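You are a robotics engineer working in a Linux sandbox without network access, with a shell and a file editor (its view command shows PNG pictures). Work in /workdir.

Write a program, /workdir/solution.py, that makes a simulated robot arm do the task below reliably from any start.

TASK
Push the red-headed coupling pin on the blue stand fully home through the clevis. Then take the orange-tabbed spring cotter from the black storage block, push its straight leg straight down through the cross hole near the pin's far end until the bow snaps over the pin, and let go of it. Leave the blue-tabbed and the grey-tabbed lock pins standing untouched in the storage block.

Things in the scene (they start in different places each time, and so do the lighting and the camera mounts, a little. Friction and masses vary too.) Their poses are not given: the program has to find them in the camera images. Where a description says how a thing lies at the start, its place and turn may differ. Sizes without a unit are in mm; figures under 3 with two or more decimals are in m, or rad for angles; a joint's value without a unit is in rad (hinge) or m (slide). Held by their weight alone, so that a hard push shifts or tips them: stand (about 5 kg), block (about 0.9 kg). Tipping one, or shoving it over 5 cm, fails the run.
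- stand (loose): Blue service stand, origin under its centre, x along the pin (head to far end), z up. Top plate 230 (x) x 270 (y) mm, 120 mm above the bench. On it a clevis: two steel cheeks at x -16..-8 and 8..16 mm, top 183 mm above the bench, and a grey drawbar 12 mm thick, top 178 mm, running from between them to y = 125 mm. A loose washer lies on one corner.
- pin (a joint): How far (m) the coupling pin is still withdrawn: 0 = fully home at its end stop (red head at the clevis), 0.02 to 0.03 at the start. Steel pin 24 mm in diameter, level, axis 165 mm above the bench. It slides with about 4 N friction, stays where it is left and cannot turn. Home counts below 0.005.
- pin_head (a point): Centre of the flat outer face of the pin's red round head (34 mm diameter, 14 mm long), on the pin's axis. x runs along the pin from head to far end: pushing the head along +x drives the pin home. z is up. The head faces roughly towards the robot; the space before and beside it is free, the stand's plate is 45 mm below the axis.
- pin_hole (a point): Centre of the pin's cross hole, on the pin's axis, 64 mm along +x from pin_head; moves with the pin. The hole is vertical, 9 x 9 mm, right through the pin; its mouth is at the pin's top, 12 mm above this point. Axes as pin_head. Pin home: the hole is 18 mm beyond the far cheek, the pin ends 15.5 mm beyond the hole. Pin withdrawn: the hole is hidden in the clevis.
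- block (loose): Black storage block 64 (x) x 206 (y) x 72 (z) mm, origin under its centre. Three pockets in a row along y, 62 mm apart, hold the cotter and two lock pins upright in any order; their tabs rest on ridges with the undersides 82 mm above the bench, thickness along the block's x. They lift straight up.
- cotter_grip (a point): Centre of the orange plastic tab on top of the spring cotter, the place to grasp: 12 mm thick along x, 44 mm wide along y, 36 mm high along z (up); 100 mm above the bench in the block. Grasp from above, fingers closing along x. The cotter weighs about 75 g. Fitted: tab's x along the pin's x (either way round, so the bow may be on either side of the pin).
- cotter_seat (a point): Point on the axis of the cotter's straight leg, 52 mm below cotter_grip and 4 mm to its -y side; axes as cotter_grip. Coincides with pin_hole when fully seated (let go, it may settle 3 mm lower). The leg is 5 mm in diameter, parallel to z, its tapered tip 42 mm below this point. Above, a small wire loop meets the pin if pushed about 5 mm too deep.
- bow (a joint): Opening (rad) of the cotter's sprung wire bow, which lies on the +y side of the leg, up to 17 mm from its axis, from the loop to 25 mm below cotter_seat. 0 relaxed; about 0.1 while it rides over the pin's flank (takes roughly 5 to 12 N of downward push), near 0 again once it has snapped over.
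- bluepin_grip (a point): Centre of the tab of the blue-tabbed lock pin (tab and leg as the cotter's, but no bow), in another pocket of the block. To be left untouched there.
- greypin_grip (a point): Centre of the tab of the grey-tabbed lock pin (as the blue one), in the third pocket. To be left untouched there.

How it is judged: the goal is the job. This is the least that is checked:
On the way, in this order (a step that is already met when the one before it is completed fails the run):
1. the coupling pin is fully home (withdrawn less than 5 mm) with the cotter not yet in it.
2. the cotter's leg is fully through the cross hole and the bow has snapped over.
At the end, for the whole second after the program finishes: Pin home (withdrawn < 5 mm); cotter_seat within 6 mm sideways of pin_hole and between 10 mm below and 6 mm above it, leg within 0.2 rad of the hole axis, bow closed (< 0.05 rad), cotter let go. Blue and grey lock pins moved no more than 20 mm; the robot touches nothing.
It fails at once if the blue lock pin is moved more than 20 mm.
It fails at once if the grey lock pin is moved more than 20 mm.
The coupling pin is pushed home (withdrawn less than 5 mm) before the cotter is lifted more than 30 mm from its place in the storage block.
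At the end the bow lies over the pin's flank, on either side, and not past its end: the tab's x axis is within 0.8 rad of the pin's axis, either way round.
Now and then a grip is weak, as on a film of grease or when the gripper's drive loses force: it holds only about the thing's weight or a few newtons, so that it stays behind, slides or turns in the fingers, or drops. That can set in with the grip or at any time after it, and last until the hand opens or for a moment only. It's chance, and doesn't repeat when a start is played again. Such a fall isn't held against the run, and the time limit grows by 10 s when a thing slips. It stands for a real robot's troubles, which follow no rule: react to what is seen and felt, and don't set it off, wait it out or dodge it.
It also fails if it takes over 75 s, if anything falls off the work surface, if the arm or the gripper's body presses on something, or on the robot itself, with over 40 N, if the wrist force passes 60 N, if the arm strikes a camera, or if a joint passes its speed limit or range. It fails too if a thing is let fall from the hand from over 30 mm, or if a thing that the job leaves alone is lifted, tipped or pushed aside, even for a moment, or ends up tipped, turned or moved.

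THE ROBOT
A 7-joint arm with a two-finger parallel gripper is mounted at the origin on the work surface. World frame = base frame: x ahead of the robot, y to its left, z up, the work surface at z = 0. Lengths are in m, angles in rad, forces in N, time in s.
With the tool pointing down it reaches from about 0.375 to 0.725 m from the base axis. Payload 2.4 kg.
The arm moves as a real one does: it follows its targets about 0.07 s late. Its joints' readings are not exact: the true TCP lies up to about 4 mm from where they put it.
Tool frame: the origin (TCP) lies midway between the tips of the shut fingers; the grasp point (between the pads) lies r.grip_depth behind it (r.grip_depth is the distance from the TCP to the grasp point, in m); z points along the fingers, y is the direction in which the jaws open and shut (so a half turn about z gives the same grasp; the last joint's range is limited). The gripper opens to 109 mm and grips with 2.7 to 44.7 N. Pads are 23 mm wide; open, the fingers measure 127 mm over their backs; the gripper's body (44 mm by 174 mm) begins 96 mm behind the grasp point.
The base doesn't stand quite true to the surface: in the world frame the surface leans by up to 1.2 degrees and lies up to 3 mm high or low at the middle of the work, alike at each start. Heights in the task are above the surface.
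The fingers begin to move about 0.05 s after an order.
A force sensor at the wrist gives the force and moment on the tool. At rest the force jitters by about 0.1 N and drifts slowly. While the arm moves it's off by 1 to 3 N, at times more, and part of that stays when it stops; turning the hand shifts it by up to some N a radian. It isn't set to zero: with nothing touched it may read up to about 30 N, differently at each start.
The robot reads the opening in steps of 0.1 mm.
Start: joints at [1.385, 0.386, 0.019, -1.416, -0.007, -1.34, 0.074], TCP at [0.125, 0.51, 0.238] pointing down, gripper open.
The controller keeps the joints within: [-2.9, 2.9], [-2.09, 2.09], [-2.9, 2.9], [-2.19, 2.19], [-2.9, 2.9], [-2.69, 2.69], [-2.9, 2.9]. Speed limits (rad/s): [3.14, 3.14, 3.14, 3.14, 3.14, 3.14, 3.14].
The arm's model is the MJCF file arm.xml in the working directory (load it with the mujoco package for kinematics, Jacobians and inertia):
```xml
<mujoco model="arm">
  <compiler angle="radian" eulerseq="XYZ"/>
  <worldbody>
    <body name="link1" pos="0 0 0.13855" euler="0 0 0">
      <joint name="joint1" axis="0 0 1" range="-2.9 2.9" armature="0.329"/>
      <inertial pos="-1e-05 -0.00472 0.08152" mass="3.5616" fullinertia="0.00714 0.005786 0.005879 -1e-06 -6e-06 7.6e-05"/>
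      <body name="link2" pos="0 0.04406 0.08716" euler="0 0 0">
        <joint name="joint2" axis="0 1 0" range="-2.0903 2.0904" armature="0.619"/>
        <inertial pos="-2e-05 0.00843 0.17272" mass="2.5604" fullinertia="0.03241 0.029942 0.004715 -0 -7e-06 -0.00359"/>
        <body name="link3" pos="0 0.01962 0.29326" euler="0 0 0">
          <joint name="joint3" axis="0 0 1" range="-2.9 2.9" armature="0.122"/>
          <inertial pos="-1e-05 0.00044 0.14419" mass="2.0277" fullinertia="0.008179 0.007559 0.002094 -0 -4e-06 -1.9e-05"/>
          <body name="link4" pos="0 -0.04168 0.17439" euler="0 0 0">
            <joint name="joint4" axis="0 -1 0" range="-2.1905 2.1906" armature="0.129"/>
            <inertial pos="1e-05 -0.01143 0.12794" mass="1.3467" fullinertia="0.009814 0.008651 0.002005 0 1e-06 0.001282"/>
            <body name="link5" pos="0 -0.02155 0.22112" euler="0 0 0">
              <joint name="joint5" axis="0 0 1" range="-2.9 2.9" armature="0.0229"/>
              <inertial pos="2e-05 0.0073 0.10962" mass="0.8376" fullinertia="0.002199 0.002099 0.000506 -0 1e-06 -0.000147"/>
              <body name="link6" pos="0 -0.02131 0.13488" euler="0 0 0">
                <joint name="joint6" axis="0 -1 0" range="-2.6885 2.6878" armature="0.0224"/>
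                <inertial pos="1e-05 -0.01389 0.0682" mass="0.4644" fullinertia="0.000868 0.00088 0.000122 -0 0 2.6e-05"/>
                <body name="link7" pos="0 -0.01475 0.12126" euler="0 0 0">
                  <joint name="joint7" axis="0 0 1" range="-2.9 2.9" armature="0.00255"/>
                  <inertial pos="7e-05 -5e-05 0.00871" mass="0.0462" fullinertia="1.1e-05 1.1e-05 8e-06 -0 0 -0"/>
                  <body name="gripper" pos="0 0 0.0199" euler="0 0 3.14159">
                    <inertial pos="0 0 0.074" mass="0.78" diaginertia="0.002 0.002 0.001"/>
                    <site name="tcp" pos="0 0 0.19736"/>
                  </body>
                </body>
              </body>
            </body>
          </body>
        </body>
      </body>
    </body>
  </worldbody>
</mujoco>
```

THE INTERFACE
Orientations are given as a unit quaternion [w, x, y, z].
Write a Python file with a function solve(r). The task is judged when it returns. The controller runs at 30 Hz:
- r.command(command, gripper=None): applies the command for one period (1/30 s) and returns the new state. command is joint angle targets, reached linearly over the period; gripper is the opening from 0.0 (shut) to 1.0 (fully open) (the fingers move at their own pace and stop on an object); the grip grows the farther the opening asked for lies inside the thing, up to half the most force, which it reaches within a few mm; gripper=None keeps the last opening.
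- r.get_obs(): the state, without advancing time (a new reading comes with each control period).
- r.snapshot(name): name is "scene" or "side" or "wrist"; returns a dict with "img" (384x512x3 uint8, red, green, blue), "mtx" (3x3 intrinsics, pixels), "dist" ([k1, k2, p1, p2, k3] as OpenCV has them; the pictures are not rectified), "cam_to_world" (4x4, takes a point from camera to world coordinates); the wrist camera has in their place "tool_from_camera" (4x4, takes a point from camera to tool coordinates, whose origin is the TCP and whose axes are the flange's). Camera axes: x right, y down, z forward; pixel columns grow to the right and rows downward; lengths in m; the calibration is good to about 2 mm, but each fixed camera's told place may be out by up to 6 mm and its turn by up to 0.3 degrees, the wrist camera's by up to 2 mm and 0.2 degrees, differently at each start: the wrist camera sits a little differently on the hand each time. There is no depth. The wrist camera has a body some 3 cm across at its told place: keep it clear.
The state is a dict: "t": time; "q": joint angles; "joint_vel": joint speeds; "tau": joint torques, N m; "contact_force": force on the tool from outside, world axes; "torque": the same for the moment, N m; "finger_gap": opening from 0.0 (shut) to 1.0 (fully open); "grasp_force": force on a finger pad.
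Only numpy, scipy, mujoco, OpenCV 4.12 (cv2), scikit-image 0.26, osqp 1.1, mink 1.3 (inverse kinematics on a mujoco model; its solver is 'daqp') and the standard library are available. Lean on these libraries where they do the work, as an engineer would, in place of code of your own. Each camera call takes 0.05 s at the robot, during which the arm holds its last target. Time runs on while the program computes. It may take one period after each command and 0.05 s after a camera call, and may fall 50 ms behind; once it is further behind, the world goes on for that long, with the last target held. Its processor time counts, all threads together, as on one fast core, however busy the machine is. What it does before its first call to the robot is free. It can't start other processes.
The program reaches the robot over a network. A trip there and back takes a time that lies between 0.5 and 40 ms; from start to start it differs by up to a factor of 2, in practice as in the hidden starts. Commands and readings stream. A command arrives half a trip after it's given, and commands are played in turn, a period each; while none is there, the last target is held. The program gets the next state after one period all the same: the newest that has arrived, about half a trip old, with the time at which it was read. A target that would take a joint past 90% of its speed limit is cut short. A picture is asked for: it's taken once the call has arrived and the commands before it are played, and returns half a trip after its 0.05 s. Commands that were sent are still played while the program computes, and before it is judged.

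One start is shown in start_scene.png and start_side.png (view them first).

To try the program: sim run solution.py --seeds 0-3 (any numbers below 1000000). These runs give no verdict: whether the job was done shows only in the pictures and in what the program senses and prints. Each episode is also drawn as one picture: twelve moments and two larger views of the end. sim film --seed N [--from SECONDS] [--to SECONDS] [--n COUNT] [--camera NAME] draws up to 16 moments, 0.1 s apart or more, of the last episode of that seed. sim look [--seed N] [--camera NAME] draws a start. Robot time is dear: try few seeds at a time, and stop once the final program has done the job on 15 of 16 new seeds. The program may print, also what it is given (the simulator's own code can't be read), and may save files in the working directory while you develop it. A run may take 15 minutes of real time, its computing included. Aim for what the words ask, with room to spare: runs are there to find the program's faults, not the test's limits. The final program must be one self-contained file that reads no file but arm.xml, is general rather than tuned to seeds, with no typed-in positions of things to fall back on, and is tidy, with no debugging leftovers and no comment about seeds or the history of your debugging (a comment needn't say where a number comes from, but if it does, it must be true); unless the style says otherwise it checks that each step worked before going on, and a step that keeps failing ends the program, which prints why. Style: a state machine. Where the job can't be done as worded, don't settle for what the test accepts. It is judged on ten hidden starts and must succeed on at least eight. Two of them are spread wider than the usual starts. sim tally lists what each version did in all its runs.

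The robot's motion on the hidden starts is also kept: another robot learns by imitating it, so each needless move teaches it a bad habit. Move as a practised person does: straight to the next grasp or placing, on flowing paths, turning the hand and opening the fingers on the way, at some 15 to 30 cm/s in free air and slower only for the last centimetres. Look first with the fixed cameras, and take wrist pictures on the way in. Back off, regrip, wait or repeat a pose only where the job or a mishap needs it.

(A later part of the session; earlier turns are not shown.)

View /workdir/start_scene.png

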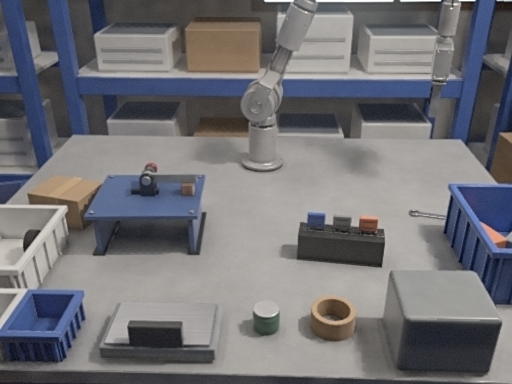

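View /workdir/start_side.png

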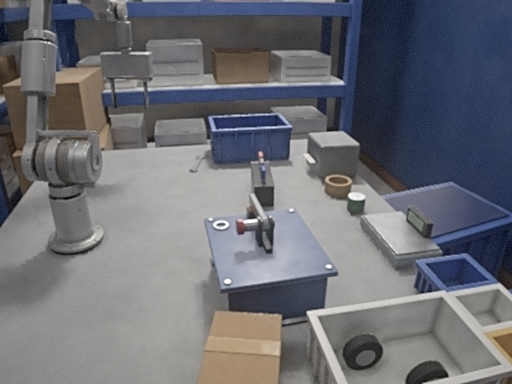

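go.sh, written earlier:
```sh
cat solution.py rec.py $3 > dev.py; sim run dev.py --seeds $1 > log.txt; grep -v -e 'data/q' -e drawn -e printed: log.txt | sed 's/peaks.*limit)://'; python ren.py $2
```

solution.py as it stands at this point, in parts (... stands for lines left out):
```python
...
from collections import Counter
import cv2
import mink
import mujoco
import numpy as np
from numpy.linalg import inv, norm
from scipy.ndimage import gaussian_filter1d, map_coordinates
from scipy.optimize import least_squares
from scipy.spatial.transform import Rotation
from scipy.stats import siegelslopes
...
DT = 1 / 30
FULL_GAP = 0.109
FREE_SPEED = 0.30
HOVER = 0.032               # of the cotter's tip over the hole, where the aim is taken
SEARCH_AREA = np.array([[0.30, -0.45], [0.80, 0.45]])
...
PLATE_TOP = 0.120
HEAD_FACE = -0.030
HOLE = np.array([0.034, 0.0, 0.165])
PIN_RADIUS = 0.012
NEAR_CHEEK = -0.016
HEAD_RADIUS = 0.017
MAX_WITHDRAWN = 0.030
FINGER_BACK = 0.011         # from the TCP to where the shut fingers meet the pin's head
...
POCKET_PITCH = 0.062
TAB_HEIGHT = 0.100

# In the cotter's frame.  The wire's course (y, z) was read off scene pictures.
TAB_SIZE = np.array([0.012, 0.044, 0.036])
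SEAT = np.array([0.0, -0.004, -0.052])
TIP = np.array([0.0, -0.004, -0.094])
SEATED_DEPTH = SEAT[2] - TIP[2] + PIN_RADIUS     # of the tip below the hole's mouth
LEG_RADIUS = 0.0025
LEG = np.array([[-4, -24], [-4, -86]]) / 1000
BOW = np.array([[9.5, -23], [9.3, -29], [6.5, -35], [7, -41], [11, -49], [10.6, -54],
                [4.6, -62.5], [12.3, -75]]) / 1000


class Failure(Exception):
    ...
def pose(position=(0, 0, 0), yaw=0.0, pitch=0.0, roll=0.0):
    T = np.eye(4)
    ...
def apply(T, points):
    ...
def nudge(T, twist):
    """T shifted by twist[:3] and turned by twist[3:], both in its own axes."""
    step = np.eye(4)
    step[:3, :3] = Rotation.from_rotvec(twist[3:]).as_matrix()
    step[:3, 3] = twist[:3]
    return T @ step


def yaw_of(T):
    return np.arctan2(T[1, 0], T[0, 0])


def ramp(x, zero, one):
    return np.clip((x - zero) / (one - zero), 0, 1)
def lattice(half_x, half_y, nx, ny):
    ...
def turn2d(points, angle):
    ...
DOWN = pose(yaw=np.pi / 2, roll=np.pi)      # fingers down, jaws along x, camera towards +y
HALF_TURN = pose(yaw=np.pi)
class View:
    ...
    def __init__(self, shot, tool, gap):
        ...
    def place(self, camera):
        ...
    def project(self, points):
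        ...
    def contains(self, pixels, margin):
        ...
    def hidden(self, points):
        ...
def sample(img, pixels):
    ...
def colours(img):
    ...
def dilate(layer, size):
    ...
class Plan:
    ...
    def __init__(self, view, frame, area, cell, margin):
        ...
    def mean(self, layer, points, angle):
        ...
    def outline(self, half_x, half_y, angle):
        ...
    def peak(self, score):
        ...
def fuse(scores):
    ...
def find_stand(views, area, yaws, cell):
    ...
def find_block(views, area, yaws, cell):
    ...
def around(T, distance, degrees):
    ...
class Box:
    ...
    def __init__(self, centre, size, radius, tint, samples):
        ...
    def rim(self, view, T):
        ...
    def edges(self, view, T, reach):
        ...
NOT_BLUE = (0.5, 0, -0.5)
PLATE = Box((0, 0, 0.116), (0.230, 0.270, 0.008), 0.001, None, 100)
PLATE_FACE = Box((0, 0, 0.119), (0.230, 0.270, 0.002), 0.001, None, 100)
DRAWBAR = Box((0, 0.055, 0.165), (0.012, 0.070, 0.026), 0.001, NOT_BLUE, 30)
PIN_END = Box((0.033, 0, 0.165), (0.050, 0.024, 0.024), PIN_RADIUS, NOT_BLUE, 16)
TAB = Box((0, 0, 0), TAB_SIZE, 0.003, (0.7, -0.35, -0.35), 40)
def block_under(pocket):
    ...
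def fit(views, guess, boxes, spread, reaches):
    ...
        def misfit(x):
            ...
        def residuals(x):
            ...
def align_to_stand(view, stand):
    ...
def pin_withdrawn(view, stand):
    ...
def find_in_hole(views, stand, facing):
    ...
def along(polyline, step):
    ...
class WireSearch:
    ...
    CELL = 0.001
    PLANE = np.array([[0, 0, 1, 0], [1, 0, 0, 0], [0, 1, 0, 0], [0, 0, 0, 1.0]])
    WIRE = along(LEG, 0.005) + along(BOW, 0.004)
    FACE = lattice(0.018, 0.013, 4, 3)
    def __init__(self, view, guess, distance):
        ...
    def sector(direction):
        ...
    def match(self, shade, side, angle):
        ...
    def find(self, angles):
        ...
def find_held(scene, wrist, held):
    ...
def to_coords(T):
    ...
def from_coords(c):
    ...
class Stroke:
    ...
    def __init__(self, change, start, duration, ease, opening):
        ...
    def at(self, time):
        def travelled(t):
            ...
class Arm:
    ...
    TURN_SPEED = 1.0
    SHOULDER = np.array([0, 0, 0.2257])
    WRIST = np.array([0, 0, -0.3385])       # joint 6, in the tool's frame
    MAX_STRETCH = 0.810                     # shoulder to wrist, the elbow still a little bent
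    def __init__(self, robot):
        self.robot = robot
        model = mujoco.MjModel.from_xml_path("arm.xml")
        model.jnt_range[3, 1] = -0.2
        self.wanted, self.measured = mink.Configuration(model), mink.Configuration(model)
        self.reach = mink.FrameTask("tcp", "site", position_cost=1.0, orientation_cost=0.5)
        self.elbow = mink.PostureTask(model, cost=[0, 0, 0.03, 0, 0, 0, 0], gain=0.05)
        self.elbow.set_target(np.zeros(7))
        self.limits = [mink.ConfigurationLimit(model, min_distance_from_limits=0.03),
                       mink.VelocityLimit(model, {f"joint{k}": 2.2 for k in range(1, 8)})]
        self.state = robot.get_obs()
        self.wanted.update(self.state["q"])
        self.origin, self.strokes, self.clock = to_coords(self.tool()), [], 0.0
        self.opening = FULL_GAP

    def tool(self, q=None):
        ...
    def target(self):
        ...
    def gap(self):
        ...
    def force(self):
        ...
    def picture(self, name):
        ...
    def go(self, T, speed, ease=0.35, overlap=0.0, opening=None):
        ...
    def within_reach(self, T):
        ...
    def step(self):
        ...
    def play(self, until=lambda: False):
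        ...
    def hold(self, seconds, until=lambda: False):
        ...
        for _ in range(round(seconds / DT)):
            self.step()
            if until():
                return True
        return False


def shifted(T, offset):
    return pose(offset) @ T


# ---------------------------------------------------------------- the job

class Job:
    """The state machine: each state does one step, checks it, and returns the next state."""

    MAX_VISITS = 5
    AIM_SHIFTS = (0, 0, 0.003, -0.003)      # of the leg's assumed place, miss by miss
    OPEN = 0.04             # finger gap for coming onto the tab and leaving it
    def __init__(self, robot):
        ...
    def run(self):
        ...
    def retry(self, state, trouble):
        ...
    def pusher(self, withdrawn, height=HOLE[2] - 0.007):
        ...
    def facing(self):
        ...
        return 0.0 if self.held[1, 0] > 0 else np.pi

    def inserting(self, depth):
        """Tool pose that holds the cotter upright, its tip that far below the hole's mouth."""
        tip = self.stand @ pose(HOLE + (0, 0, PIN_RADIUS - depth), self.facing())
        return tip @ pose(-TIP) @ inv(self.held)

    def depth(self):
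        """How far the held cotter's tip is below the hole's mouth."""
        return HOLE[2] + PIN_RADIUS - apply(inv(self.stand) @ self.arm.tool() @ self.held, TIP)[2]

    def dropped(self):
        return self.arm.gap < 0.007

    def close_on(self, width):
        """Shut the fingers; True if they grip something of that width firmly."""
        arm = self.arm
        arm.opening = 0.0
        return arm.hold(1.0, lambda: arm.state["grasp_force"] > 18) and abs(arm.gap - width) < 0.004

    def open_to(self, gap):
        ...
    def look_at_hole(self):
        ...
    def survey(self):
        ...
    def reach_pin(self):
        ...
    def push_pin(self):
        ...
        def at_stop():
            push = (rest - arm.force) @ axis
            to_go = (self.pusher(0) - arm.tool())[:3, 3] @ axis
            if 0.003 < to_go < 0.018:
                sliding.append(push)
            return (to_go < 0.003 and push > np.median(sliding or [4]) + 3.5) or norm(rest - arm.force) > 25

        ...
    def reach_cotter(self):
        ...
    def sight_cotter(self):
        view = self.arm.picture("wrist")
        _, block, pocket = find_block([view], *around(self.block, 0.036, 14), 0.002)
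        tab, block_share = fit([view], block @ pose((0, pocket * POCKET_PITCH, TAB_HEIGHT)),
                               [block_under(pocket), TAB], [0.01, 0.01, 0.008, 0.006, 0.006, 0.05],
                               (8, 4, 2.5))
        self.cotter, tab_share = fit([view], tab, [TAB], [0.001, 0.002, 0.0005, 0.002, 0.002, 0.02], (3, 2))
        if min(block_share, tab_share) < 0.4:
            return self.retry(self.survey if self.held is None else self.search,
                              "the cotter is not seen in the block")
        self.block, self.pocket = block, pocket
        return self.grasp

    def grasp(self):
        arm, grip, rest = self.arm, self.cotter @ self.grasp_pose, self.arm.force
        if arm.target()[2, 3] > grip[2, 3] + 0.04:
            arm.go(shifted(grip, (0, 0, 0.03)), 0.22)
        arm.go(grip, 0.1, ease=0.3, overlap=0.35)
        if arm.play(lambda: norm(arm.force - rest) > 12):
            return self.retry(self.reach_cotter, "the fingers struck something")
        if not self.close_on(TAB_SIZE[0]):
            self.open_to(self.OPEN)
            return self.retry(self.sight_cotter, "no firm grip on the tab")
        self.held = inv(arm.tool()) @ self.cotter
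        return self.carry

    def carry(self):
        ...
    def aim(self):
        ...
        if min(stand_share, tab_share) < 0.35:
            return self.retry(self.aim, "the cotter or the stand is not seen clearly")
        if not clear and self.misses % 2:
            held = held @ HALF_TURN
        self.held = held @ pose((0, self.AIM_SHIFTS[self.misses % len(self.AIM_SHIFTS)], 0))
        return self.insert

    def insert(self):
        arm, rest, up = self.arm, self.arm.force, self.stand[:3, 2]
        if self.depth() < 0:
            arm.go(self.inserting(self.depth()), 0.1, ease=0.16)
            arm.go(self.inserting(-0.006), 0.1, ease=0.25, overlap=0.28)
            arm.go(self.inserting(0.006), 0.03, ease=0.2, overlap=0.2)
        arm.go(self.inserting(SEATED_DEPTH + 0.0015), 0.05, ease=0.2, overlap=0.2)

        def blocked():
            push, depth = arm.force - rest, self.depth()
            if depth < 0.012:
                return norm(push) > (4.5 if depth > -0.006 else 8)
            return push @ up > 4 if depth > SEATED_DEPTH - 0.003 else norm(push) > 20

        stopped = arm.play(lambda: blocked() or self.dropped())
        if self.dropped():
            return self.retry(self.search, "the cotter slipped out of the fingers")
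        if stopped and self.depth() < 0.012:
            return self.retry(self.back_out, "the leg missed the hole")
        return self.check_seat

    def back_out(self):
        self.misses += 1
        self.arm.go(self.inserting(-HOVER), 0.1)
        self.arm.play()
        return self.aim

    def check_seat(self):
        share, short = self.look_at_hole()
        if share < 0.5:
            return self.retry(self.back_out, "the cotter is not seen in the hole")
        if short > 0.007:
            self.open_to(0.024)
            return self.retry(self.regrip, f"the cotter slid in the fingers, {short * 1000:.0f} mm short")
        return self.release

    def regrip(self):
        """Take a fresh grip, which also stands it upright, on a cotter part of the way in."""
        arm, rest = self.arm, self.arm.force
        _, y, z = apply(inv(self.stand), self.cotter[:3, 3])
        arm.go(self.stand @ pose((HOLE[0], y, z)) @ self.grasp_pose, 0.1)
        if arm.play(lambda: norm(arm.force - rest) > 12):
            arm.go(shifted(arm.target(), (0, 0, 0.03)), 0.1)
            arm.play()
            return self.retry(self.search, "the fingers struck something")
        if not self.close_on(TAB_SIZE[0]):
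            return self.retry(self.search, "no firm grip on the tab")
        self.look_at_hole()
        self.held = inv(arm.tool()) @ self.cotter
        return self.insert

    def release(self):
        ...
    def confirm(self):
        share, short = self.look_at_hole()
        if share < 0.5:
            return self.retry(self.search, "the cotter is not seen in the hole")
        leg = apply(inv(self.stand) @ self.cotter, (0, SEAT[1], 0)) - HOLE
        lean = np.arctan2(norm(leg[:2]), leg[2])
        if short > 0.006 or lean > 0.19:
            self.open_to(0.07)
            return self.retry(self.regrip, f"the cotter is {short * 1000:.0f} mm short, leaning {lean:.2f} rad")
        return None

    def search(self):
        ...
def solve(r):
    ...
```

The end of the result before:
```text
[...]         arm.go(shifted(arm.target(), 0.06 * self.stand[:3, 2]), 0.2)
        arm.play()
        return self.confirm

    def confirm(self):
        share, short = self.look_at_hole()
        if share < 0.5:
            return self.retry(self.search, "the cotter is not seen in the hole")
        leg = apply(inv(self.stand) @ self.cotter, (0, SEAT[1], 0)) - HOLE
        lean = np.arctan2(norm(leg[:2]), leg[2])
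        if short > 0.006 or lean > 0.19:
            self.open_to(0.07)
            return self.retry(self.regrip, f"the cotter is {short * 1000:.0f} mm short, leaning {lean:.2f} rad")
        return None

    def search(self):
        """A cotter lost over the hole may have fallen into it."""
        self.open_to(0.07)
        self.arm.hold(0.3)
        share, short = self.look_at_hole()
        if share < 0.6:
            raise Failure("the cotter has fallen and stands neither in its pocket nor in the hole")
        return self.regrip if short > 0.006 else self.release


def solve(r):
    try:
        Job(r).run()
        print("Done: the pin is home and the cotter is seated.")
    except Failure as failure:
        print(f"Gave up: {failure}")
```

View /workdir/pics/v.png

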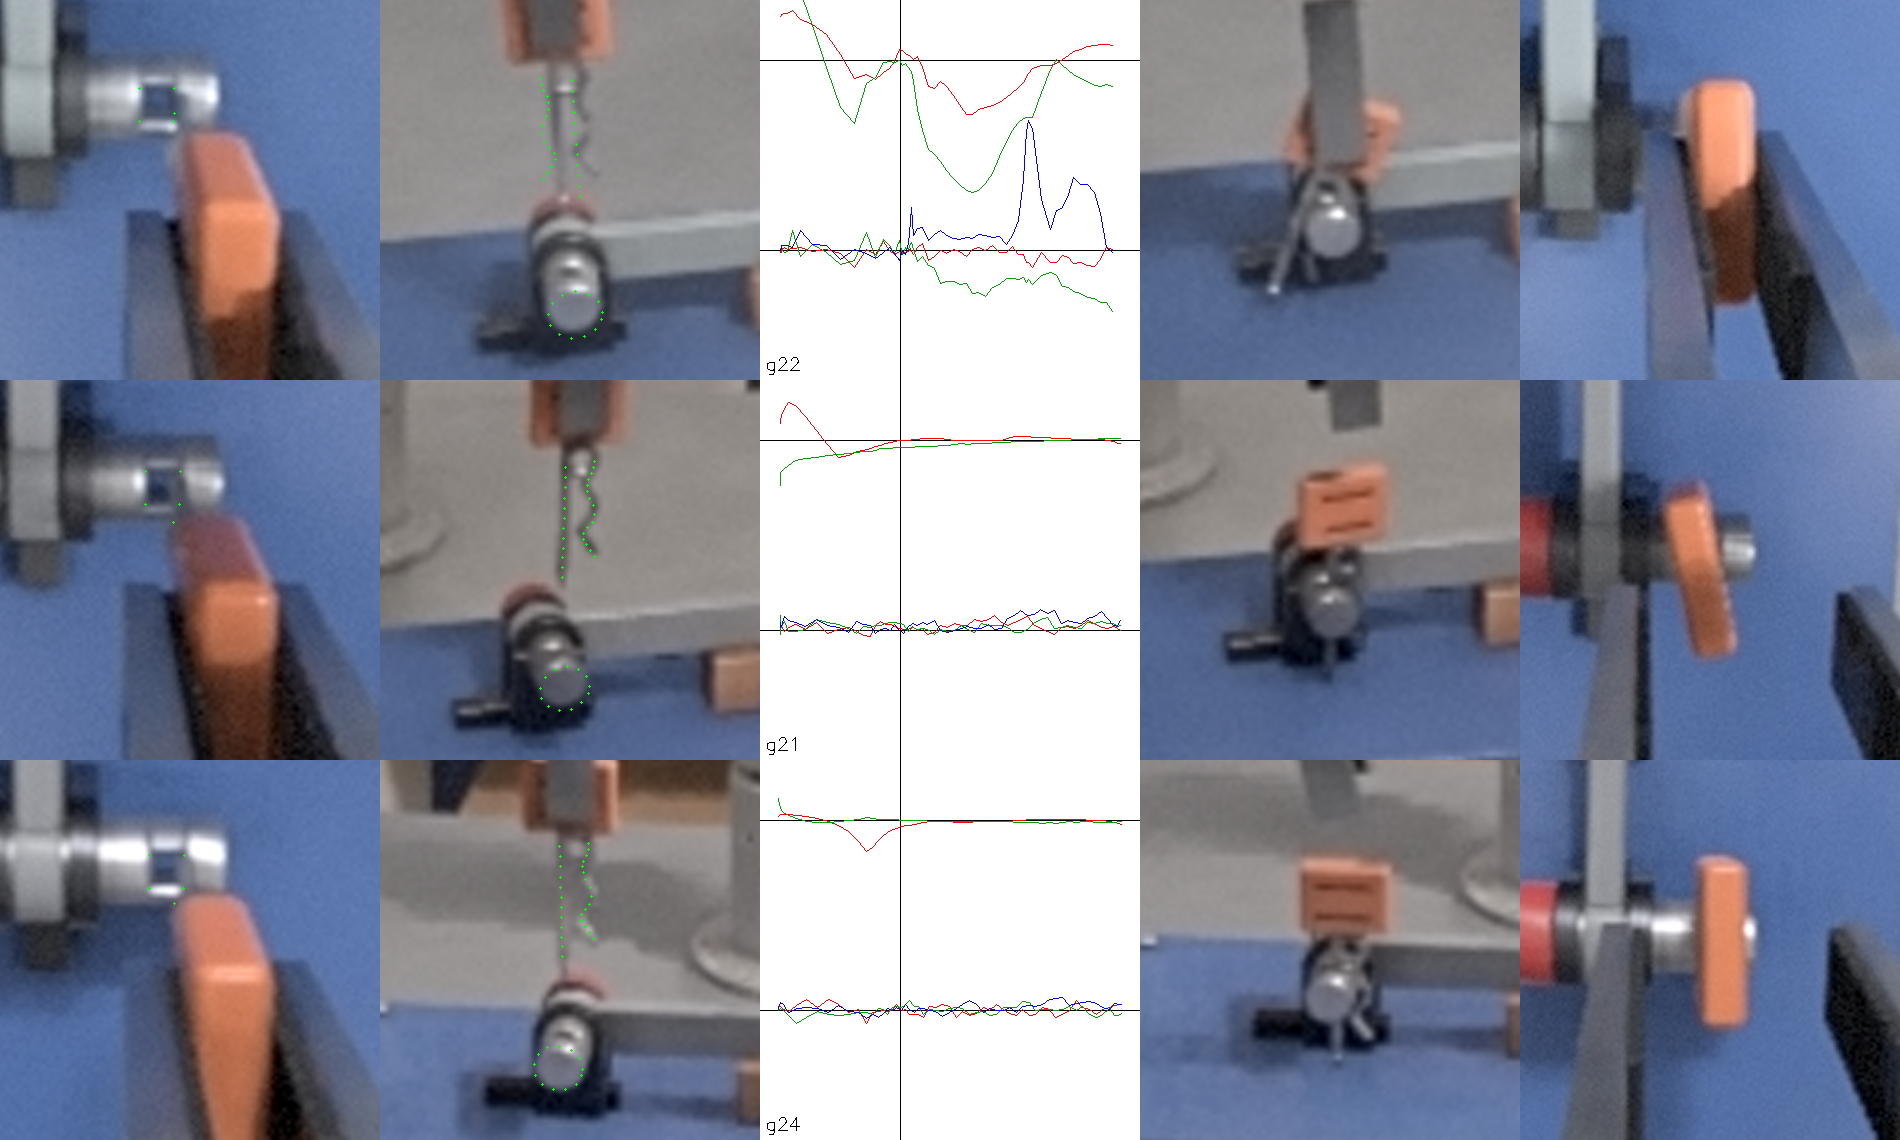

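```bash
cd /workdir; python - <<'E'
s=open('solution.py').read()
def sub(a,b,new):
    global s
    i=s.index(a); j=s.index(b,i); s=s[:i]+new+s[j:]
def rep(a,b):
    global s
    assert a in s,a
    s=s.replace(a,b)
sub("    def depth(self)","    def dropped",'''    def tip(self):
        """The held cotter's tip: (how far beside the hole's axis, how far below its mouth)."""
        x, y, z = apply(inv(self.stand) @ self.arm.tool() @ self.held, TIP) - HOLE
        return np.hypot(x, y), PIN_RADIUS - z

''')
sub("    def insert(self)","    def back_out",'''    def insert(self):
        arm, rest, up = self.arm, self.arm.force, self.stand[:3, 2]
        _, start = self.tip()
        if start < 0:
            arm.go(self.inserting(start), 0.1, ease=0.16)
            arm.go(self.inserting(-0.006), 0.1, ease=0.25, overlap=0.28)
            arm.go(self.inserting(0.006), 0.03, ease=0.2, overlap=0.2)
        arm.go(self.inserting(SEATED_DEPTH + 0.0015), 0.05, ease=0.2, overlap=0.2)

        def blocked():
            push, (aside, depth) = arm.force - rest, self.tip()
            if depth < -0.002:
                return norm(push) > 7
            if depth < FREE_DEPTH:
                return norm(push) > 4.5 or aside > 0.0035
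            if depth < SEATED_DEPTH - 0.003:
                return norm(push) > 20
            return push @ up > 4        # the loop has met the pin

        stopped = arm.play(lambda: blocked() or self.dropped())
        if self.dropped():
            return self.retry(self.search, "the cotter slipped out of the fingers")
        if stopped and self.tip()[1] < FREE_DEPTH:
            return self.retry(self.back_out, "the leg missed the hole")
        return self.check_seat

''')
rep("LEG_RADIUS = 0","FREE_DEPTH = 0.020          # to which the tip goes in with the bow still clear of the pin\nLEG_RADIUS = 0")
rep('''    def close_on(self, width):
        """Shut the fingers; True if they grip something of that width firmly."""''','''    def close_on_tab(self):
        """Shut the fingers; True if they grip something as thick as the tab, and firmly."""''')
rep('''        return arm.hold(1.0, lambda: arm.state["grasp_force"] > 18) and abs(arm.gap - width) < 0.004''','''        firm = arm.hold(1.0, lambda: arm.state["grasp_force"] > 18)
        return firm and abs(arm.gap - TAB_SIZE[0]) < 0.004''')
rep("close_on(TAB_SIZE[0])","close_on_tab()")
rep('''def shifted(T, offset):
    return pose(offset) @ T


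''','')
rep("def yaw_of(T):",'''def shifted(T, offset):
    return pose(offset) @ T


def yaw_of(T):''')
rep("        model.jnt_range[3, 1] = -0.2\n","        model.jnt_range[3, 1] = -0.2        # never through the straight elbow\n")
rep('''            return (to_go < 0.003 and push > np.median(sliding or [4]) + 3.5) or norm(rest - arm.force) > 25''','''            felt = to_go < 0.003 and push > np.median(sliding or [4]) + 3.5
            return felt or norm(rest - arm.force) > 25''')
rep('''            return self.retry(self.regrip, f"the cotter is {short * 1000:.0f} mm short, leaning {lean:.2f} rad")''','''            return self.retry(self.regrip,
                              f"the cotter is {short * 1000:.0f} mm short and leans {lean:.2f} rad")''')
rep('''        self.cotter, tab_share = fit([view], tab, [TAB], [0.001''','''        self.cotter, tab_share = fit([view], tab, [TAB],
                                     [0.001''')
open('solution.py','w').write(s)
E
sh go.sh 22 g wrong.py; sed -n '1,/^class Arm/p' solution.py; awk 'length>110' solution.py
```

```text
seed 22: ran (34.01 s, 0.62 s of it while the program computed)
   {'wrist_N': 11.57, 'joint_speed': 0.42}
      withdrawn -0.0
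      in hole: share 0.89 short 4.8 [179.5  -0.    0.6]
      in hole: share 0.97 short -4.4 [-178.7    3.    17.4]
    15.8 s: the cotter is -4 mm short and leans 0.27 rad; next: regrip
      in hole: share 0.77 short -4.8 [-175.5    5.4   15.7]
      in hole: share 0.85 short -4.4 [178.1  -3.3   4. ]
      in hole: share 1.00 short -3.5 [179.4   1.1  18.4]
    19.5 s: the cotter is -4 mm short and leans 0.26 rad; next: regrip
      in hole: share 0.87 short -4.6 [-179.3    4.    17.9]
      in hole: share 0.92 short -1.3 [-179.4    1.1    0.4]
      in hole: share 1.00 short -3.8 [-179.2    1.4   18.2]
    23.4 s: the cotter is -4 mm short and leans 0.26 rad; next: regrip
      in hole: share 0.85 short -5.3 [-179.9    1.    17.8]
      in hole: share 0.89 short -1.3 [-1.791e+02 -1.000e-01  2.000e-01]
      in hole: share 1.00 short -3.9 [-179.7    2.5   18.1]
    27.1 s: the cotter is -4 mm short and leans 0.25 rad; next: regrip
      in hole: share 0.88 short -5.5 [-179.7    0.3   17.5]
      in hole: share 0.96 short -0.4 [-1.8e+02  2.4e+00  1.0e-01]
      in hole: share 0.90 short -3.7 [176.6   1.4  17.7]
    30.9 s: the cotter is -4 mm short and leans 0.25 rad; next: regrip
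      in hole: share 0.86 short -5.3 [-180.     0.8   18. ]
    Gave up: insert keeps failing: the cotter is -4 mm short and leans 0.25 rad
    survey@0.0 reach_pin@0.1 push_pin@3.8 reach_cotter@5.6 sight_cotter@7.9 grasp@8.0 carry@9.3 aim@12.2 insert@12.3 check_seat@14.4 release@14.5 confirm@15.4 regrip@15.8 insert@17.5 check_seat@18.1 release@18.2 confirm@19.1 regrip@19.5 insert@21.2 check_seat@21.8 release@21.9 confirm@22.9 regrip@23.4 insert@25.1 check_seat@25.6 release@25.8 confirm@26.7 regrip@27.1 insert@28.8 check_seat@29.4 release@29.5 confirm@30.4 regrip@30.9
1 run
"""Push the coupling pin home, then lock it with the spring cotter.

The fixed cameras find the stand and the storage block, and wrist pictures on the way
in refine them.  Over the hole, the scene and wrist cameras together measure how the
cotter sits in the fingers.  Every contact move is guarded by the wrist force.
Poses are 4x4 matrices; the cotter's frame is that of cotter_grip.
"""
from collections import Counter

import cv2
import mink
import mujoco
import numpy as np
from numpy.linalg import inv, norm
from scipy.ndimage import gaussian_filter1d, map_coordinates
from scipy.optimize import least_squares
from scipy.spatial.transform import Rotation
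from scipy.stats import siegelslopes

cv2.setNumThreads(1)

DT = 1 / 30
FULL_GAP = 0.109
FREE_SPEED = 0.30
HOVER = 0.032               # of the cotter's tip over the hole, where the aim is taken
SEARCH_AREA = np.array([[0.30, -0.45], [0.80, 0.45]])

# In the stand's frame, with the pin home.
PLATE_TOP = 0.120
HEAD_FACE = -0.030
HOLE = np.array([0.034, 0.0, 0.165])
PIN_RADIUS = 0.012
NEAR_CHEEK = -0.016
HEAD_RADIUS = 0.017
MAX_WITHDRAWN = 0.030
FINGER_BACK = 0.011         # from the TCP to where the shut fingers meet the pin's head

# In the block's frame.
POCKET_PITCH = 0.062
TAB_HEIGHT = 0.100

# In the cotter's frame.  The wire's course (y, z) was read off scene pictures.
TAB_SIZE = np.array([0.012, 0.044, 0.036])
SEAT = np.array([0.0, -0.004, -0.052])
TIP = np.array([0.0, -0.004, -0.094])
SEATED_DEPTH = SEAT[2] - TIP[2] + PIN_RADIUS     # of the tip below the hole's mouth
FREE_DEPTH = 0.020          # to which the tip goes in with the bow still clear of the pin
LEG_RADIUS = 0.0025
LEG = np.array([[-4, -24], [-4, -86]]) / 1000
BOW = np.array([[9.5, -23], [9.3, -29], [6.5, -35], [7, -41], [11, -49], [10.6, -54],
                [4.6, -62.5], [12.3, -75]]) / 1000


class Failure(Exception):
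    """The job cannot go on."""


# ---------------------------------------------------------------- geometry

def pose(position=(0, 0, 0), yaw=0.0, pitch=0.0, roll=0.0):
    T = np.eye(4)
    T[:3, :3] = Rotation.from_euler("ZYX", [yaw, pitch, roll]).as_matrix()
    T[:3, 3] = position
    return T


def apply(T, points):
    return np.asarray(points) @ T[:3, :3].T + T[:3, 3]


def nudge(T, twist):
    """T shifted by twist[:3] and turned by twist[3:], both in its own axes."""
    step = np.eye(4)
    step[:3, :3] = Rotation.from_rotvec(twist[3:]).as_matrix()
    step[:3, 3] = twist[:3]
    return T @ step


def shifted(T, offset):
    return pose(offset) @ T


def yaw_of(T):
    return np.arctan2(T[1, 0], T[0, 0])


def ramp(x, zero, one):
    return np.clip((x - zero) / (one - zero), 0, 1)


def lattice(half_x, half_y, nx, ny):
    return np.array([(x, y) for x in np.linspace(-half_x, half_x, nx)
                     for y in np.linspace(-half_y, half_y, ny)])


def turn2d(points, angle):
    c, s = np.cos(angle), np.sin(angle)
    return np.asarray(points) @ np.array([[c, s], [-s, c]])


DOWN = pose(yaw=np.pi / 2, roll=np.pi)      # fingers down, jaws along x, camera towards +y
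HALF_TURN = pose(yaw=np.pi)


# ---------------------------------------------------------------- vision

class View:
    """A picture and its camera, with the tool's pose and finger gap when it was taken."""

    def __init__(self, shot, tool, gap):
        self.img = shot["img"].astype(np.float32)
        self.K = np.asarray(shot["mtx"], float)
        self.dist = np.asarray(shot["dist"], float)
        self.tool, self.gap = tool, gap
        self.place(tool @ shot["tool_from_camera"] if "tool_from_camera" in shot
                   else np.asarray(shot["cam_to_world"]))

    def place(self, camera):
        self.camera, self.from_world = camera, inv(camera)

    def project(self, points):
        c = apply(self.from_world, points)
        n = c[..., :2] / np.maximum(c[..., 2:], 1e-3)
        r2 = np.minimum((n * n).sum(-1, keepdims=True), 2.5)
        return n * (1 + r2 * (self.dist[0] + r2 * self.dist[1])) * np.diag(self.K)[:2] + self.K[:2, 2]

    def contains(self, pixels, margin):
        size = np.array(self.img.shape[1::-1])
        return ((pixels > margin) & (pixels < size - 1 - margin)).all(-1)

    def hidden(self, points):
        """Which points lie behind the gripper's body or its nearer finger."""
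        to_tool = inv(self.tool)
        start, eye = apply(to_tool, points), apply(to_tool, self.camera[:3, 3])
        pad, inner, back = np.sign(eye[1]) * (self.gap / 2 + np.array([-0.004, 0.003, 0.012]))
        boxes = np.array([[(-0.022, -0.087, -0.160), (0.022, 0.087, -0.1075)],
                          [(-0.013, inner, -0.1075), (0.013, back, 0.002)],
                          [(-0.014, pad, -0.040), (0.014, back, 0.003)]])
        crossings = (boxes[:, :, None] - start) / (eye - start + 1e-9)
        enter, leave = crossings.min(1).max(-1), crossings.max(1).min(-1)
        return ((enter < leave) & (leave > 0)).any(0)


def sample(img, pixels):
    return cv2.remap(img, pixels.astype(np.float32), None, cv2.INTER_LINEAR,
                     borderMode=cv2.BORDER_REPLICATE)


def colours(img):
    """How well, from 0 to 1, each pixel matches each of the colours looked for."""
    r, g, b = cv2.split(cv2.GaussianBlur(img, (0, 0), 0.7))
    warmth = (r - np.maximum(g, b)) / (r + 10)
    hue = (g - b) / np.maximum(r - b, 1)
    return {"blue": ramp((b - np.maximum(r, g)) / (b + 10), 0.04, 0.2),
            "red": ramp(warmth, 0.15, 0.35) * ramp(hue, 0.2, 0.08),
            "orange": ramp(warmth, 0.2, 0.35) * ramp(hue, 0.05, 0.15) * ramp(hue, 0.5, 0.38),
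            "warm": ramp(warmth, 0.05, 0.2),
            "dark": ramp(np.maximum(r, np.maximum(g, b)), 100, 65)}


def dilate(layer, size):
    return cv2.dilate(layer, np.ones((size, size)))


class Plan:
    """A picture redrawn on the xy plane of a frame, to slide templates over an area of it."""

    def __init__(self, view, frame, area, cell, margin):
        self.origin, self.cell, self.pad = np.asarray(area[0]), cell, int(margin / cell) + 1
        self.shape = tuple(np.round((area[1] - self.origin) / cell).astype(int) + 1)
        i, j = np.mgrid[-self.pad:self.shape[0] + self.pad, -self.pad:self.shape[1] + self.pad]
        self.pixels = view.project(apply(frame, np.dstack(
            [self.origin[0] + i * cell, self.origin[1] + j * cell, 0 * i])))
        seen = view.contains(self.pixels, 1).astype(np.float32)
        self.img = sample(view.img, self.pixels)
        self.colour = {name: layer * seen for name, layer in colours(self.img).items()}
        smooth = cv2.GaussianBlur(np.log(self.img + 20), (0, 0), 0.8)
        gx, gy = (cv2.Sobel(smooth, -1, k, 1 - k, scale=1 / 8) for k in (0, 1))
        self.tensor = [(a * b).sum(-1) * seen for a, b in ((gx, gx), (gx, gy), (gy, gy))]

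    def mean(self, layer, points, angle):
        """For each place in the area, the layer's mean under the turned template points."""
        total = np.zeros(self.shape, np.float32)
        for i, j in np.round(turn2d(points, angle) / self.cell).astype(int) + self.pad:
            total += layer[i:i + self.shape[0], j:j + self.shape[1]]
        return total / len(points)

    def outline(self, half_x, half_y, angle):
        """For each place, the share of a rectangle's outline that lies on matching edges."""
        c, s = np.float32(np.cos(angle)), np.float32(np.sin(angle))
        xx, xy, yy = self.tensor
        along_x = np.abs(c * c * xx + 2 * c * s * xy + s * s * yy)
        a, b = np.sqrt(along_x), np.sqrt(np.abs(xx + yy - along_x))
        ex, ey = (cv2.blur(dilate(ramp(e, 0, 0.06), 2), (2, 2), anchor=(0, 0))
                  for e in (a - 2 * b, b - 2 * a))
        return (half_y * self.mean(ex, lattice(half_x, 0.92 * half_y, 2, 10), angle)
                + half_x * self.mean(ey, lattice(0.92 * half_x, half_y, 10, 2), angle)
                ) / (half_x + half_y)

    def peak(self, score):
        index = np.unravel_index(score.argmax(), score.shape)
        return float(score[index]), self.origin + np.array(index) * self.cell


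def fuse(scores):
    """Mean of several cameras' score maps, allowing them to disagree by a cell."""
    return sum(score + dilate(score, 3) for score in scores) / (2 * len(scores))


def find_stand(views, area, yaws, cell):
    """Best match for the blue plate with the red head over it: (score, pose)."""
    plates = [Plan(v, pose((0, 0, PLATE_TOP)), area, cell, 0.18) for v in views]
    heads = [Plan(v, pose((0, 0, 0.17)), area, cell, 0.05) for v in views]
    matches = []
    for yaw in yaws:
        score, xy = plates[0].peak(fuse([
            plate.outline(0.115, 0.135, yaw)
            + 0.5 * plate.mean(plate.colour["blue"], lattice(0.10, 0.12, 4, 4), yaw)
            + 0.25 * head.mean(dilate(head.colour["red"], 3), [(-0.048, 0)], yaw)
            for plate, head in zip(plates, heads)]))
        matches.append((score, pose((*xy, 0), yaw)))
    return max(matches, key=lambda match: match[0])


def find_block(views, area, yaws, cell):
    """Best match for the block and its tabs: (score, pose, the cotter's pocket -1, 0 or 1)."""
    tops = [Plan(v, pose((0, 0, 0.072)), area, cell, 0.11) for v in views]
    tabs = [Plan(v, pose((0, 0, TAB_HEIGHT)), area, cell, 0.08) for v in views]
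    pockets = {k: lattice(0, 0.014, 1, 3) + (0, k * POCKET_PITCH) for k in (-1, 0, 1)}
    matches = []
    for yaw in yaws:
        bodies = [0.7 * top.outline(0.032, 0.103, yaw)
                  + 0.5 * top.mean(top.colour["dark"], lattice(0.024, 0.09, 2, 5), yaw)
                  for top in tops]
        for pocket, points in pockets.items():
            scores = []
            for body, tab in zip(bodies, tabs):
                a, b = (tab.mean(tab.colour["blue"], pockets[k], yaw) for k in pockets if k != pocket)
                scores.append(body + 0.7 * tab.mean(tab.colour["orange"], points, yaw)
                              + 0.4 * np.abs(a - b))
            score, xy = tops[0].peak(fuse(scores))
            matches.append((score, pose((*xy, 0), yaw), pocket))
    return max(matches, key=lambda match: match[0])


def around(T, distance, degrees):
    """A search area and a range of yaws about the pose T."""
    return (T[:2, 3] + [[-distance], [distance]],
            yaw_of(T) + np.radians(np.arange(-degrees, degrees + 1, 2)))


class Box:
    """A rounded box whose silhouette can be found in a picture.

    tint is the colour direction in which it stands out; None accepts any change of colour.
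    """

    def __init__(self, centre, size, radius, tint, samples):
        signs = np.array([(i, j, k) for i in (-1, 1) for j in (-1, 1) for k in (-1, 1)])
        self.corners = np.array(centre) + signs * (np.array(size) / 2 - radius)
        self.radius, self.tint, self.samples = radius, tint, samples

    def rim(self, view, T):
        """Points along the silhouette of the box's sharp core, and their directions."""
        c = apply(view.from_world @ T, self.corners)
        flat = (c[:, :2] / c[:, 2:]).astype(np.float32)
        hull = cv2.convexHull(flat, returnPoints=False).ravel()
        lengths = norm(flat[hull] - flat[np.roll(hull, -1)], axis=1)
        points, directions = [], []
        for a, b, length in zip(hull, np.roll(hull, -1), lengths):
            if length * view.K[0, 0] > 4:
                count = max(round(self.samples * length / lengths.sum()), 8)
                side = self.corners[b] - self.corners[a]
                points += [self.corners[a] + side * (k + 0.5) / count for k in range(count)]
                directions += [side] * count
        return np.reshape(points, (-1, 3)), np.reshape(directions, (-1, 3))

    def edges(self, view, T, reach):
        """Rim points, their normals in the picture, where they are seen, and whether they are."""
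        points, directions = self.rim(view, T)
        pixels = view.project(apply(T, points))
        tangent = view.project(apply(T, points + 0.01 * directions)) - pixels
        tangent /= norm(tangent, axis=1, keepdims=True)
        normal = tangent[:, ::-1] * [1, -1]
        rounding = self.radius * view.K[0, 0] / apply(view.from_world @ T, points)[:, 2:]
        offsets = np.arange(-reach - 2, reach + 2.1, 0.5)
        lines = (pixels + normal * rounding)[:, None] + normal[:, None] * offsets[:, None]
        profile = sum(sample(view.img, lines + k * tangent[:, None]) for k in (-1, 0, 1)) / 3
        slope = 2 * gaussian_filter1d(profile, 1.6, axis=1, order=1)
        strength = (norm(slope - 0.7 * slope.mean(-1, keepdims=True), axis=-1)
                    if self.tint is None else -slope @ np.array(self.tint))
        best = (strength * np.exp(-0.25 * (offsets / reach) ** 2))[:, 3:-3].argmax(1) + 3
        a, b, c = (strength[np.arange(len(best)), best + k] for k in (-1, 0, 1))
        shift = offsets[best] + 0.5 * np.clip(0.5 * (a - c) / np.minimum(a - 2 * b + c, -1e-6), -1, 1)
        shown = view.contains(pixels, 4) & ~view.hidden(apply(T, points))
        return tuple(x[shown] for x in (points, normal, pixels + normal * shift[:, None], b > 2.5))


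NOT_BLUE = (0.5, 0, -0.5)
PLATE = Box((0, 0, 0.116), (0.230, 0.270, 0.008), 0.001, None, 100)
PLATE_FACE = Box((0, 0, 0.119), (0.230, 0.270, 0.002), 0.001, None, 100)
DRAWBAR = Box((0, 0.055, 0.165), (0.012, 0.070, 0.026), 0.001, NOT_BLUE, 30)
PIN_END = Box((0.033, 0, 0.165), (0.050, 0.024, 0.024), PIN_RADIUS, NOT_BLUE, 16)
TAB = Box((0, 0, 0), TAB_SIZE, 0.003, (0.7, -0.35, -0.35), 40)


def block_under(pocket):
    """The block, placed relative to the tab in the given pocket."""
    return Box((0, -pocket * POCKET_PITCH, 0.036 - TAB_HEIGHT), (0.064, 0.206, 0.072),
               0.001, (-0.33, -0.33, -0.33), 70)


def fit(views, guess, boxes, spread, reaches):
    """Refine a pose on silhouette edges: (pose, share of the rim that agrees).

    spread is the guess's uncertainty: six standard deviations, or columns of twists.
    reaches are the pixels searched to either side of the rim, round by round.
    """
    spread = np.diag(spread) if np.ndim(spread) == 1 else spread
    x = np.zeros(spread.shape[1])
    for reach in reaches:
        found = [(view, *box.edges(view, nudge(guess, spread @ x), reach))
                 for view in views for box in boxes]
        clear = np.concatenate([edges[-1] for edges in found])

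        def misfit(x):
            T = nudge(guess, spread @ x)
            return np.concatenate([((view.project(apply(T, points)) - seen) * normals).sum(1)
                                   for view, points, normals, seen, _ in found])

        def residuals(x):
            e, scale = misfit(x)[clear], reach / 5
            return np.r_[2 * scale * np.sign(e) * np.sqrt(np.log1p((e / scale) ** 2)), x]

        x = least_squares(residuals, x, method="lm", xtol=1e-3, ftol=1e-3).x
    return nudge(guess, spread @ x), (clear & (np.abs(misfit(x)) < 1.2)).sum() / max(len(clear), 1)


def align_to_stand(view, stand):
    """Correct a fixed camera's pose so that it sees the plate where the wrist camera does."""
    across = stand[:3, :3].T @ view.camera[:3, :3]
    spread = np.zeros((6, 3))
    spread[:3, :2], spread[3:, 2] = 0.01 * across[:, :2], 0.003 * across[:, 2]
    seen, _ = fit([view], stand, [PLATE, PLATE_FACE], spread, (9, 5, 3, 2))
    view.place(stand @ inv(seen) @ view.camera)


def pin_withdrawn(view, stand):
    """The gap seen between the pin's red head and the clevis."""
    xs = NEAR_CHEEK + np.arange(-0.039, 0.0121, 0.0005)
    arc = HEAD_RADIUS * np.array([(0, np.sin(a), np.cos(a)) for a in np.radians([15, 25, 35])])
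    crest = np.array([(x, 0, HOLE[2]) + arc for x in xs])
    colour = sample(view.img, view.project(apply(stand, crest))).mean(1)
    redness = colour[:, 0] - colour[:, 1:].max(1)
    steps = [redness[k - 8:k].mean() - redness[k:k + 8].mean() for k in range(8, len(xs) - 8)]
    return NEAR_CHEEK - xs[8 + np.argmax(steps)]


def find_in_hole(views, stand, facing):
    """The cotter as it stands in the hole: (pose, share that agrees, how far from seated)."""
    leans = np.linspace(-0.21, 0.21, 7)
    turns = Rotation.from_euler("ZYX", [(facing + yaw, pitch, roll) for yaw in np.linspace(-0.6, 0.6, 5)
                                        for pitch in leans for roll in leans]).as_matrix()
    pivots = SEAT - np.outer(np.arange(-0.004, 0.04, 0.004), (0, 0, 1))
    body = np.array([(x, y, z) for x in (-0.004, 0.004) for y, z in lattice(0.02, 0.016, 3, 2)])
    points = apply(stand, HOLE + np.einsum("tij,pbj->tpbi", turns, body - pivots[:, None]))
    cover = sum(sample(colours(v.img)["warm"], v.project(points.reshape(-1, len(body), 3))).mean(1)
                for v in views)
    turn, pivot = np.unravel_index(cover.argmax(), points.shape[:2])
    guess = pose(HOLE)
    guess[:3, :3] = turns[turn]
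    spread = np.diag([0.002, 0.001, 0.008, 0.06, 0.06, 0.2])
    spread[:3, 3:] = np.cross(pivots[pivot], spread[3:, 3:]).T
    found, share = fit(views, stand @ guess @ pose(-pivots[pivot]), [TAB], spread, (7, 4, 3, 2))
    return found, share, (apply(inv(stand) @ found, SEAT) - HOLE)[2]


def along(polyline, step):
    """Evenly spaced points on a polyline, with the direction of the line at each."""
    return [(a + (b - a) * (k + 0.5) / count, np.arctan2(*(b - a)[::-1]))
            for a, b in zip(polyline, polyline[1:])
            for count in [max(round(norm(b - a) / step), 1)] for k in range(count)]


class WireSearch:
    """Finds the cotter's wire, seen face on, within the plane of a guessed pose."""

    CELL = 0.001
    PLANE = np.array([[0, 0, 1, 0], [1, 0, 0, 0], [0, 1, 0, 0], [0, 0, 0, 1.0]])
    WIRE = along(LEG, 0.005) + along(BOW, 0.004)
    FACE = lattice(0.018, 0.013, 4, 3)

    def __init__(self, view, guess, distance):
        self.guess = guess
        self.plan = Plan(view, guess @ self.PLANE, np.array([[-1, -1], [1, 1]]) * distance,
                         self.CELL, 0.096)
        grey = cv2.GaussianBlur(self.plan.img.mean(-1), (0, 0), 1.6)
        xx, xy, yy = (cv2.Sobel(grey, -1, k, 2 - k, scale=1 / 4) for k in (0, 1, 2))
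        angles = np.arange(12, dtype=np.float32) * np.pi / 12
        bends = [s * s * xx - 2 * c * s * xy + c * c * yy for c, s in zip(np.cos(angles), np.sin(angles))]
        self.lines = {shade: [np.maximum(shade * b, 0) / (np.abs(b) + 2) for b in bends]
                      for shade in (1, -1)}

    @staticmethod
    def sector(direction):
        return round(direction * 12 / np.pi) % 12

    def match(self, shade, side, angle):
        """Best place for a dark (shade 1) or bright wire with its bow on that side."""
        plan = self.plan
        wire = sum(plan.mean(self.lines[shade][self.sector(side * direction + angle)],
                             [point * (side, 1)], angle) for point, direction in self.WIRE)
        score, place = plan.peak(wire * (0.9 + 0.1 * shade) / len(self.WIRE)
                                 + 0.2 * plan.mean(plan.colour["orange"], self.FACE, angle))
        return score, place, shade, side, angle

    def find(self, angles):
        """(score, pose) of the best match, sharpened by a line along the leg's outer edge."""
        score, place, shade, side, angle = max(
            (self.match(shade, side, angle) for shade in (1, -1) for side in (1, -1) for angle in angles),
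            key=lambda match: match[0])
        leg, across = np.linspace(*LEG, 30), np.linspace(-0.008, 0.003, 111)
        grid = turn2d((leg[:, None] + across[:, None] * (1, 0)) * (side, 1), angle) + place
        cells = (grid - self.plan.origin) / self.CELL + self.plan.pad
        profile = map_coordinates(self.plan.img.mean(-1), cells.transpose(2, 0, 1))
        edge = (-shade * gaussian_filter1d(profile, 10, axis=1, order=1))[:, 20:90].argmax(1) + 20
        slope, offset = siegelslopes(side * (across[edge] + LEG_RADIUS), leg[:, 1])
        found = self.guess @ pose((0, *place), roll=angle) @ pose((0, offset, 0), roll=-slope)
        return score, found if side > 0 else found @ HALF_TURN


def find_held(scene, wrist, held):
    """The cotter in the fingers, which may have moved from `held`.

    Returns the new `held`, the share of the tab's rim that agrees, and whether the wire was clear.
    """
    score, seen = WireSearch(scene, scene.tool @ held, 0.03).find(np.radians(range(-30, 31, 3)))
    clear = score > 0.5
    if not clear:
        # Grey on grey: go by the tab, and ask the wire only which side its bow is on.
        seen, _ = fit([scene, wrist], scene.tool @ held, [TAB],
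                      [0.002, 0.005, 0.008, 0.003, 0.002, 0.002], (9, 6, 4, 2))
        tab, _ = fit([scene], seen, [TAB], [0, 0.003, 0.003, 0, 0, 0], (4, 2))
        _, wire = WireSearch(scene, tab, 0.002).find([-0.02, 0, 0.02])
        seen = seen if wire[:3, 0] @ seen[:3, 0] > 0 else seen @ HALF_TURN
    # The scene camera tells the bow's side and the leg's lean; the wrist camera, the exact place.
    spread = np.diag([0, 0, 0, 0.002, 0.002, 0.002])
    spread[:3, :3] = seen[:3, :3].T @ scene.camera[:3, :3] * [0.0015, 0.005, 0.003]
    found, share = fit([wrist], wrist.tool @ inv(scene.tool) @ seen, [TAB], spread, (10, 6, 3, 2))
    return inv(wrist.tool) @ found, share, clear


# ---------------------------------------------------------------- motion

def to_coords(T):
    """Tool pose as radius, bearing, height and three angles: long moves arc round the base."""
    x, y, z = T[:3, 3]
    angles = Rotation.from_matrix((T @ inv(DOWN))[:3, :3]).as_euler("ZYX")
    return np.r_[np.hypot(x, y), np.arctan2(y, x), z, angles]


def from_coords(c):
    return pose((c[0] * np.cos(c[1]), c[0] * np.sin(c[1]), c[2]), *c[3:]) @ DOWN


class Stroke:
    """A displacement made at an even speed, eased in and out."""

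    def __init__(self, change, start, duration, ease, opening):
        self.change, self.start, self.duration, self.ease = change, start, duration, ease
        self.opening = opening
        self.end = start + duration + ease

    def at(self, time):
        def travelled(t):
            u = min(max(t / self.ease, 0), 1)
            return self.ease * (u ** 3 - u ** 4 / 2) + max(t - self.ease, 0)
        t = time - self.start
        return self.change * (travelled(t) - travelled(t - self.duration)) / self.duration


class Arm:
```

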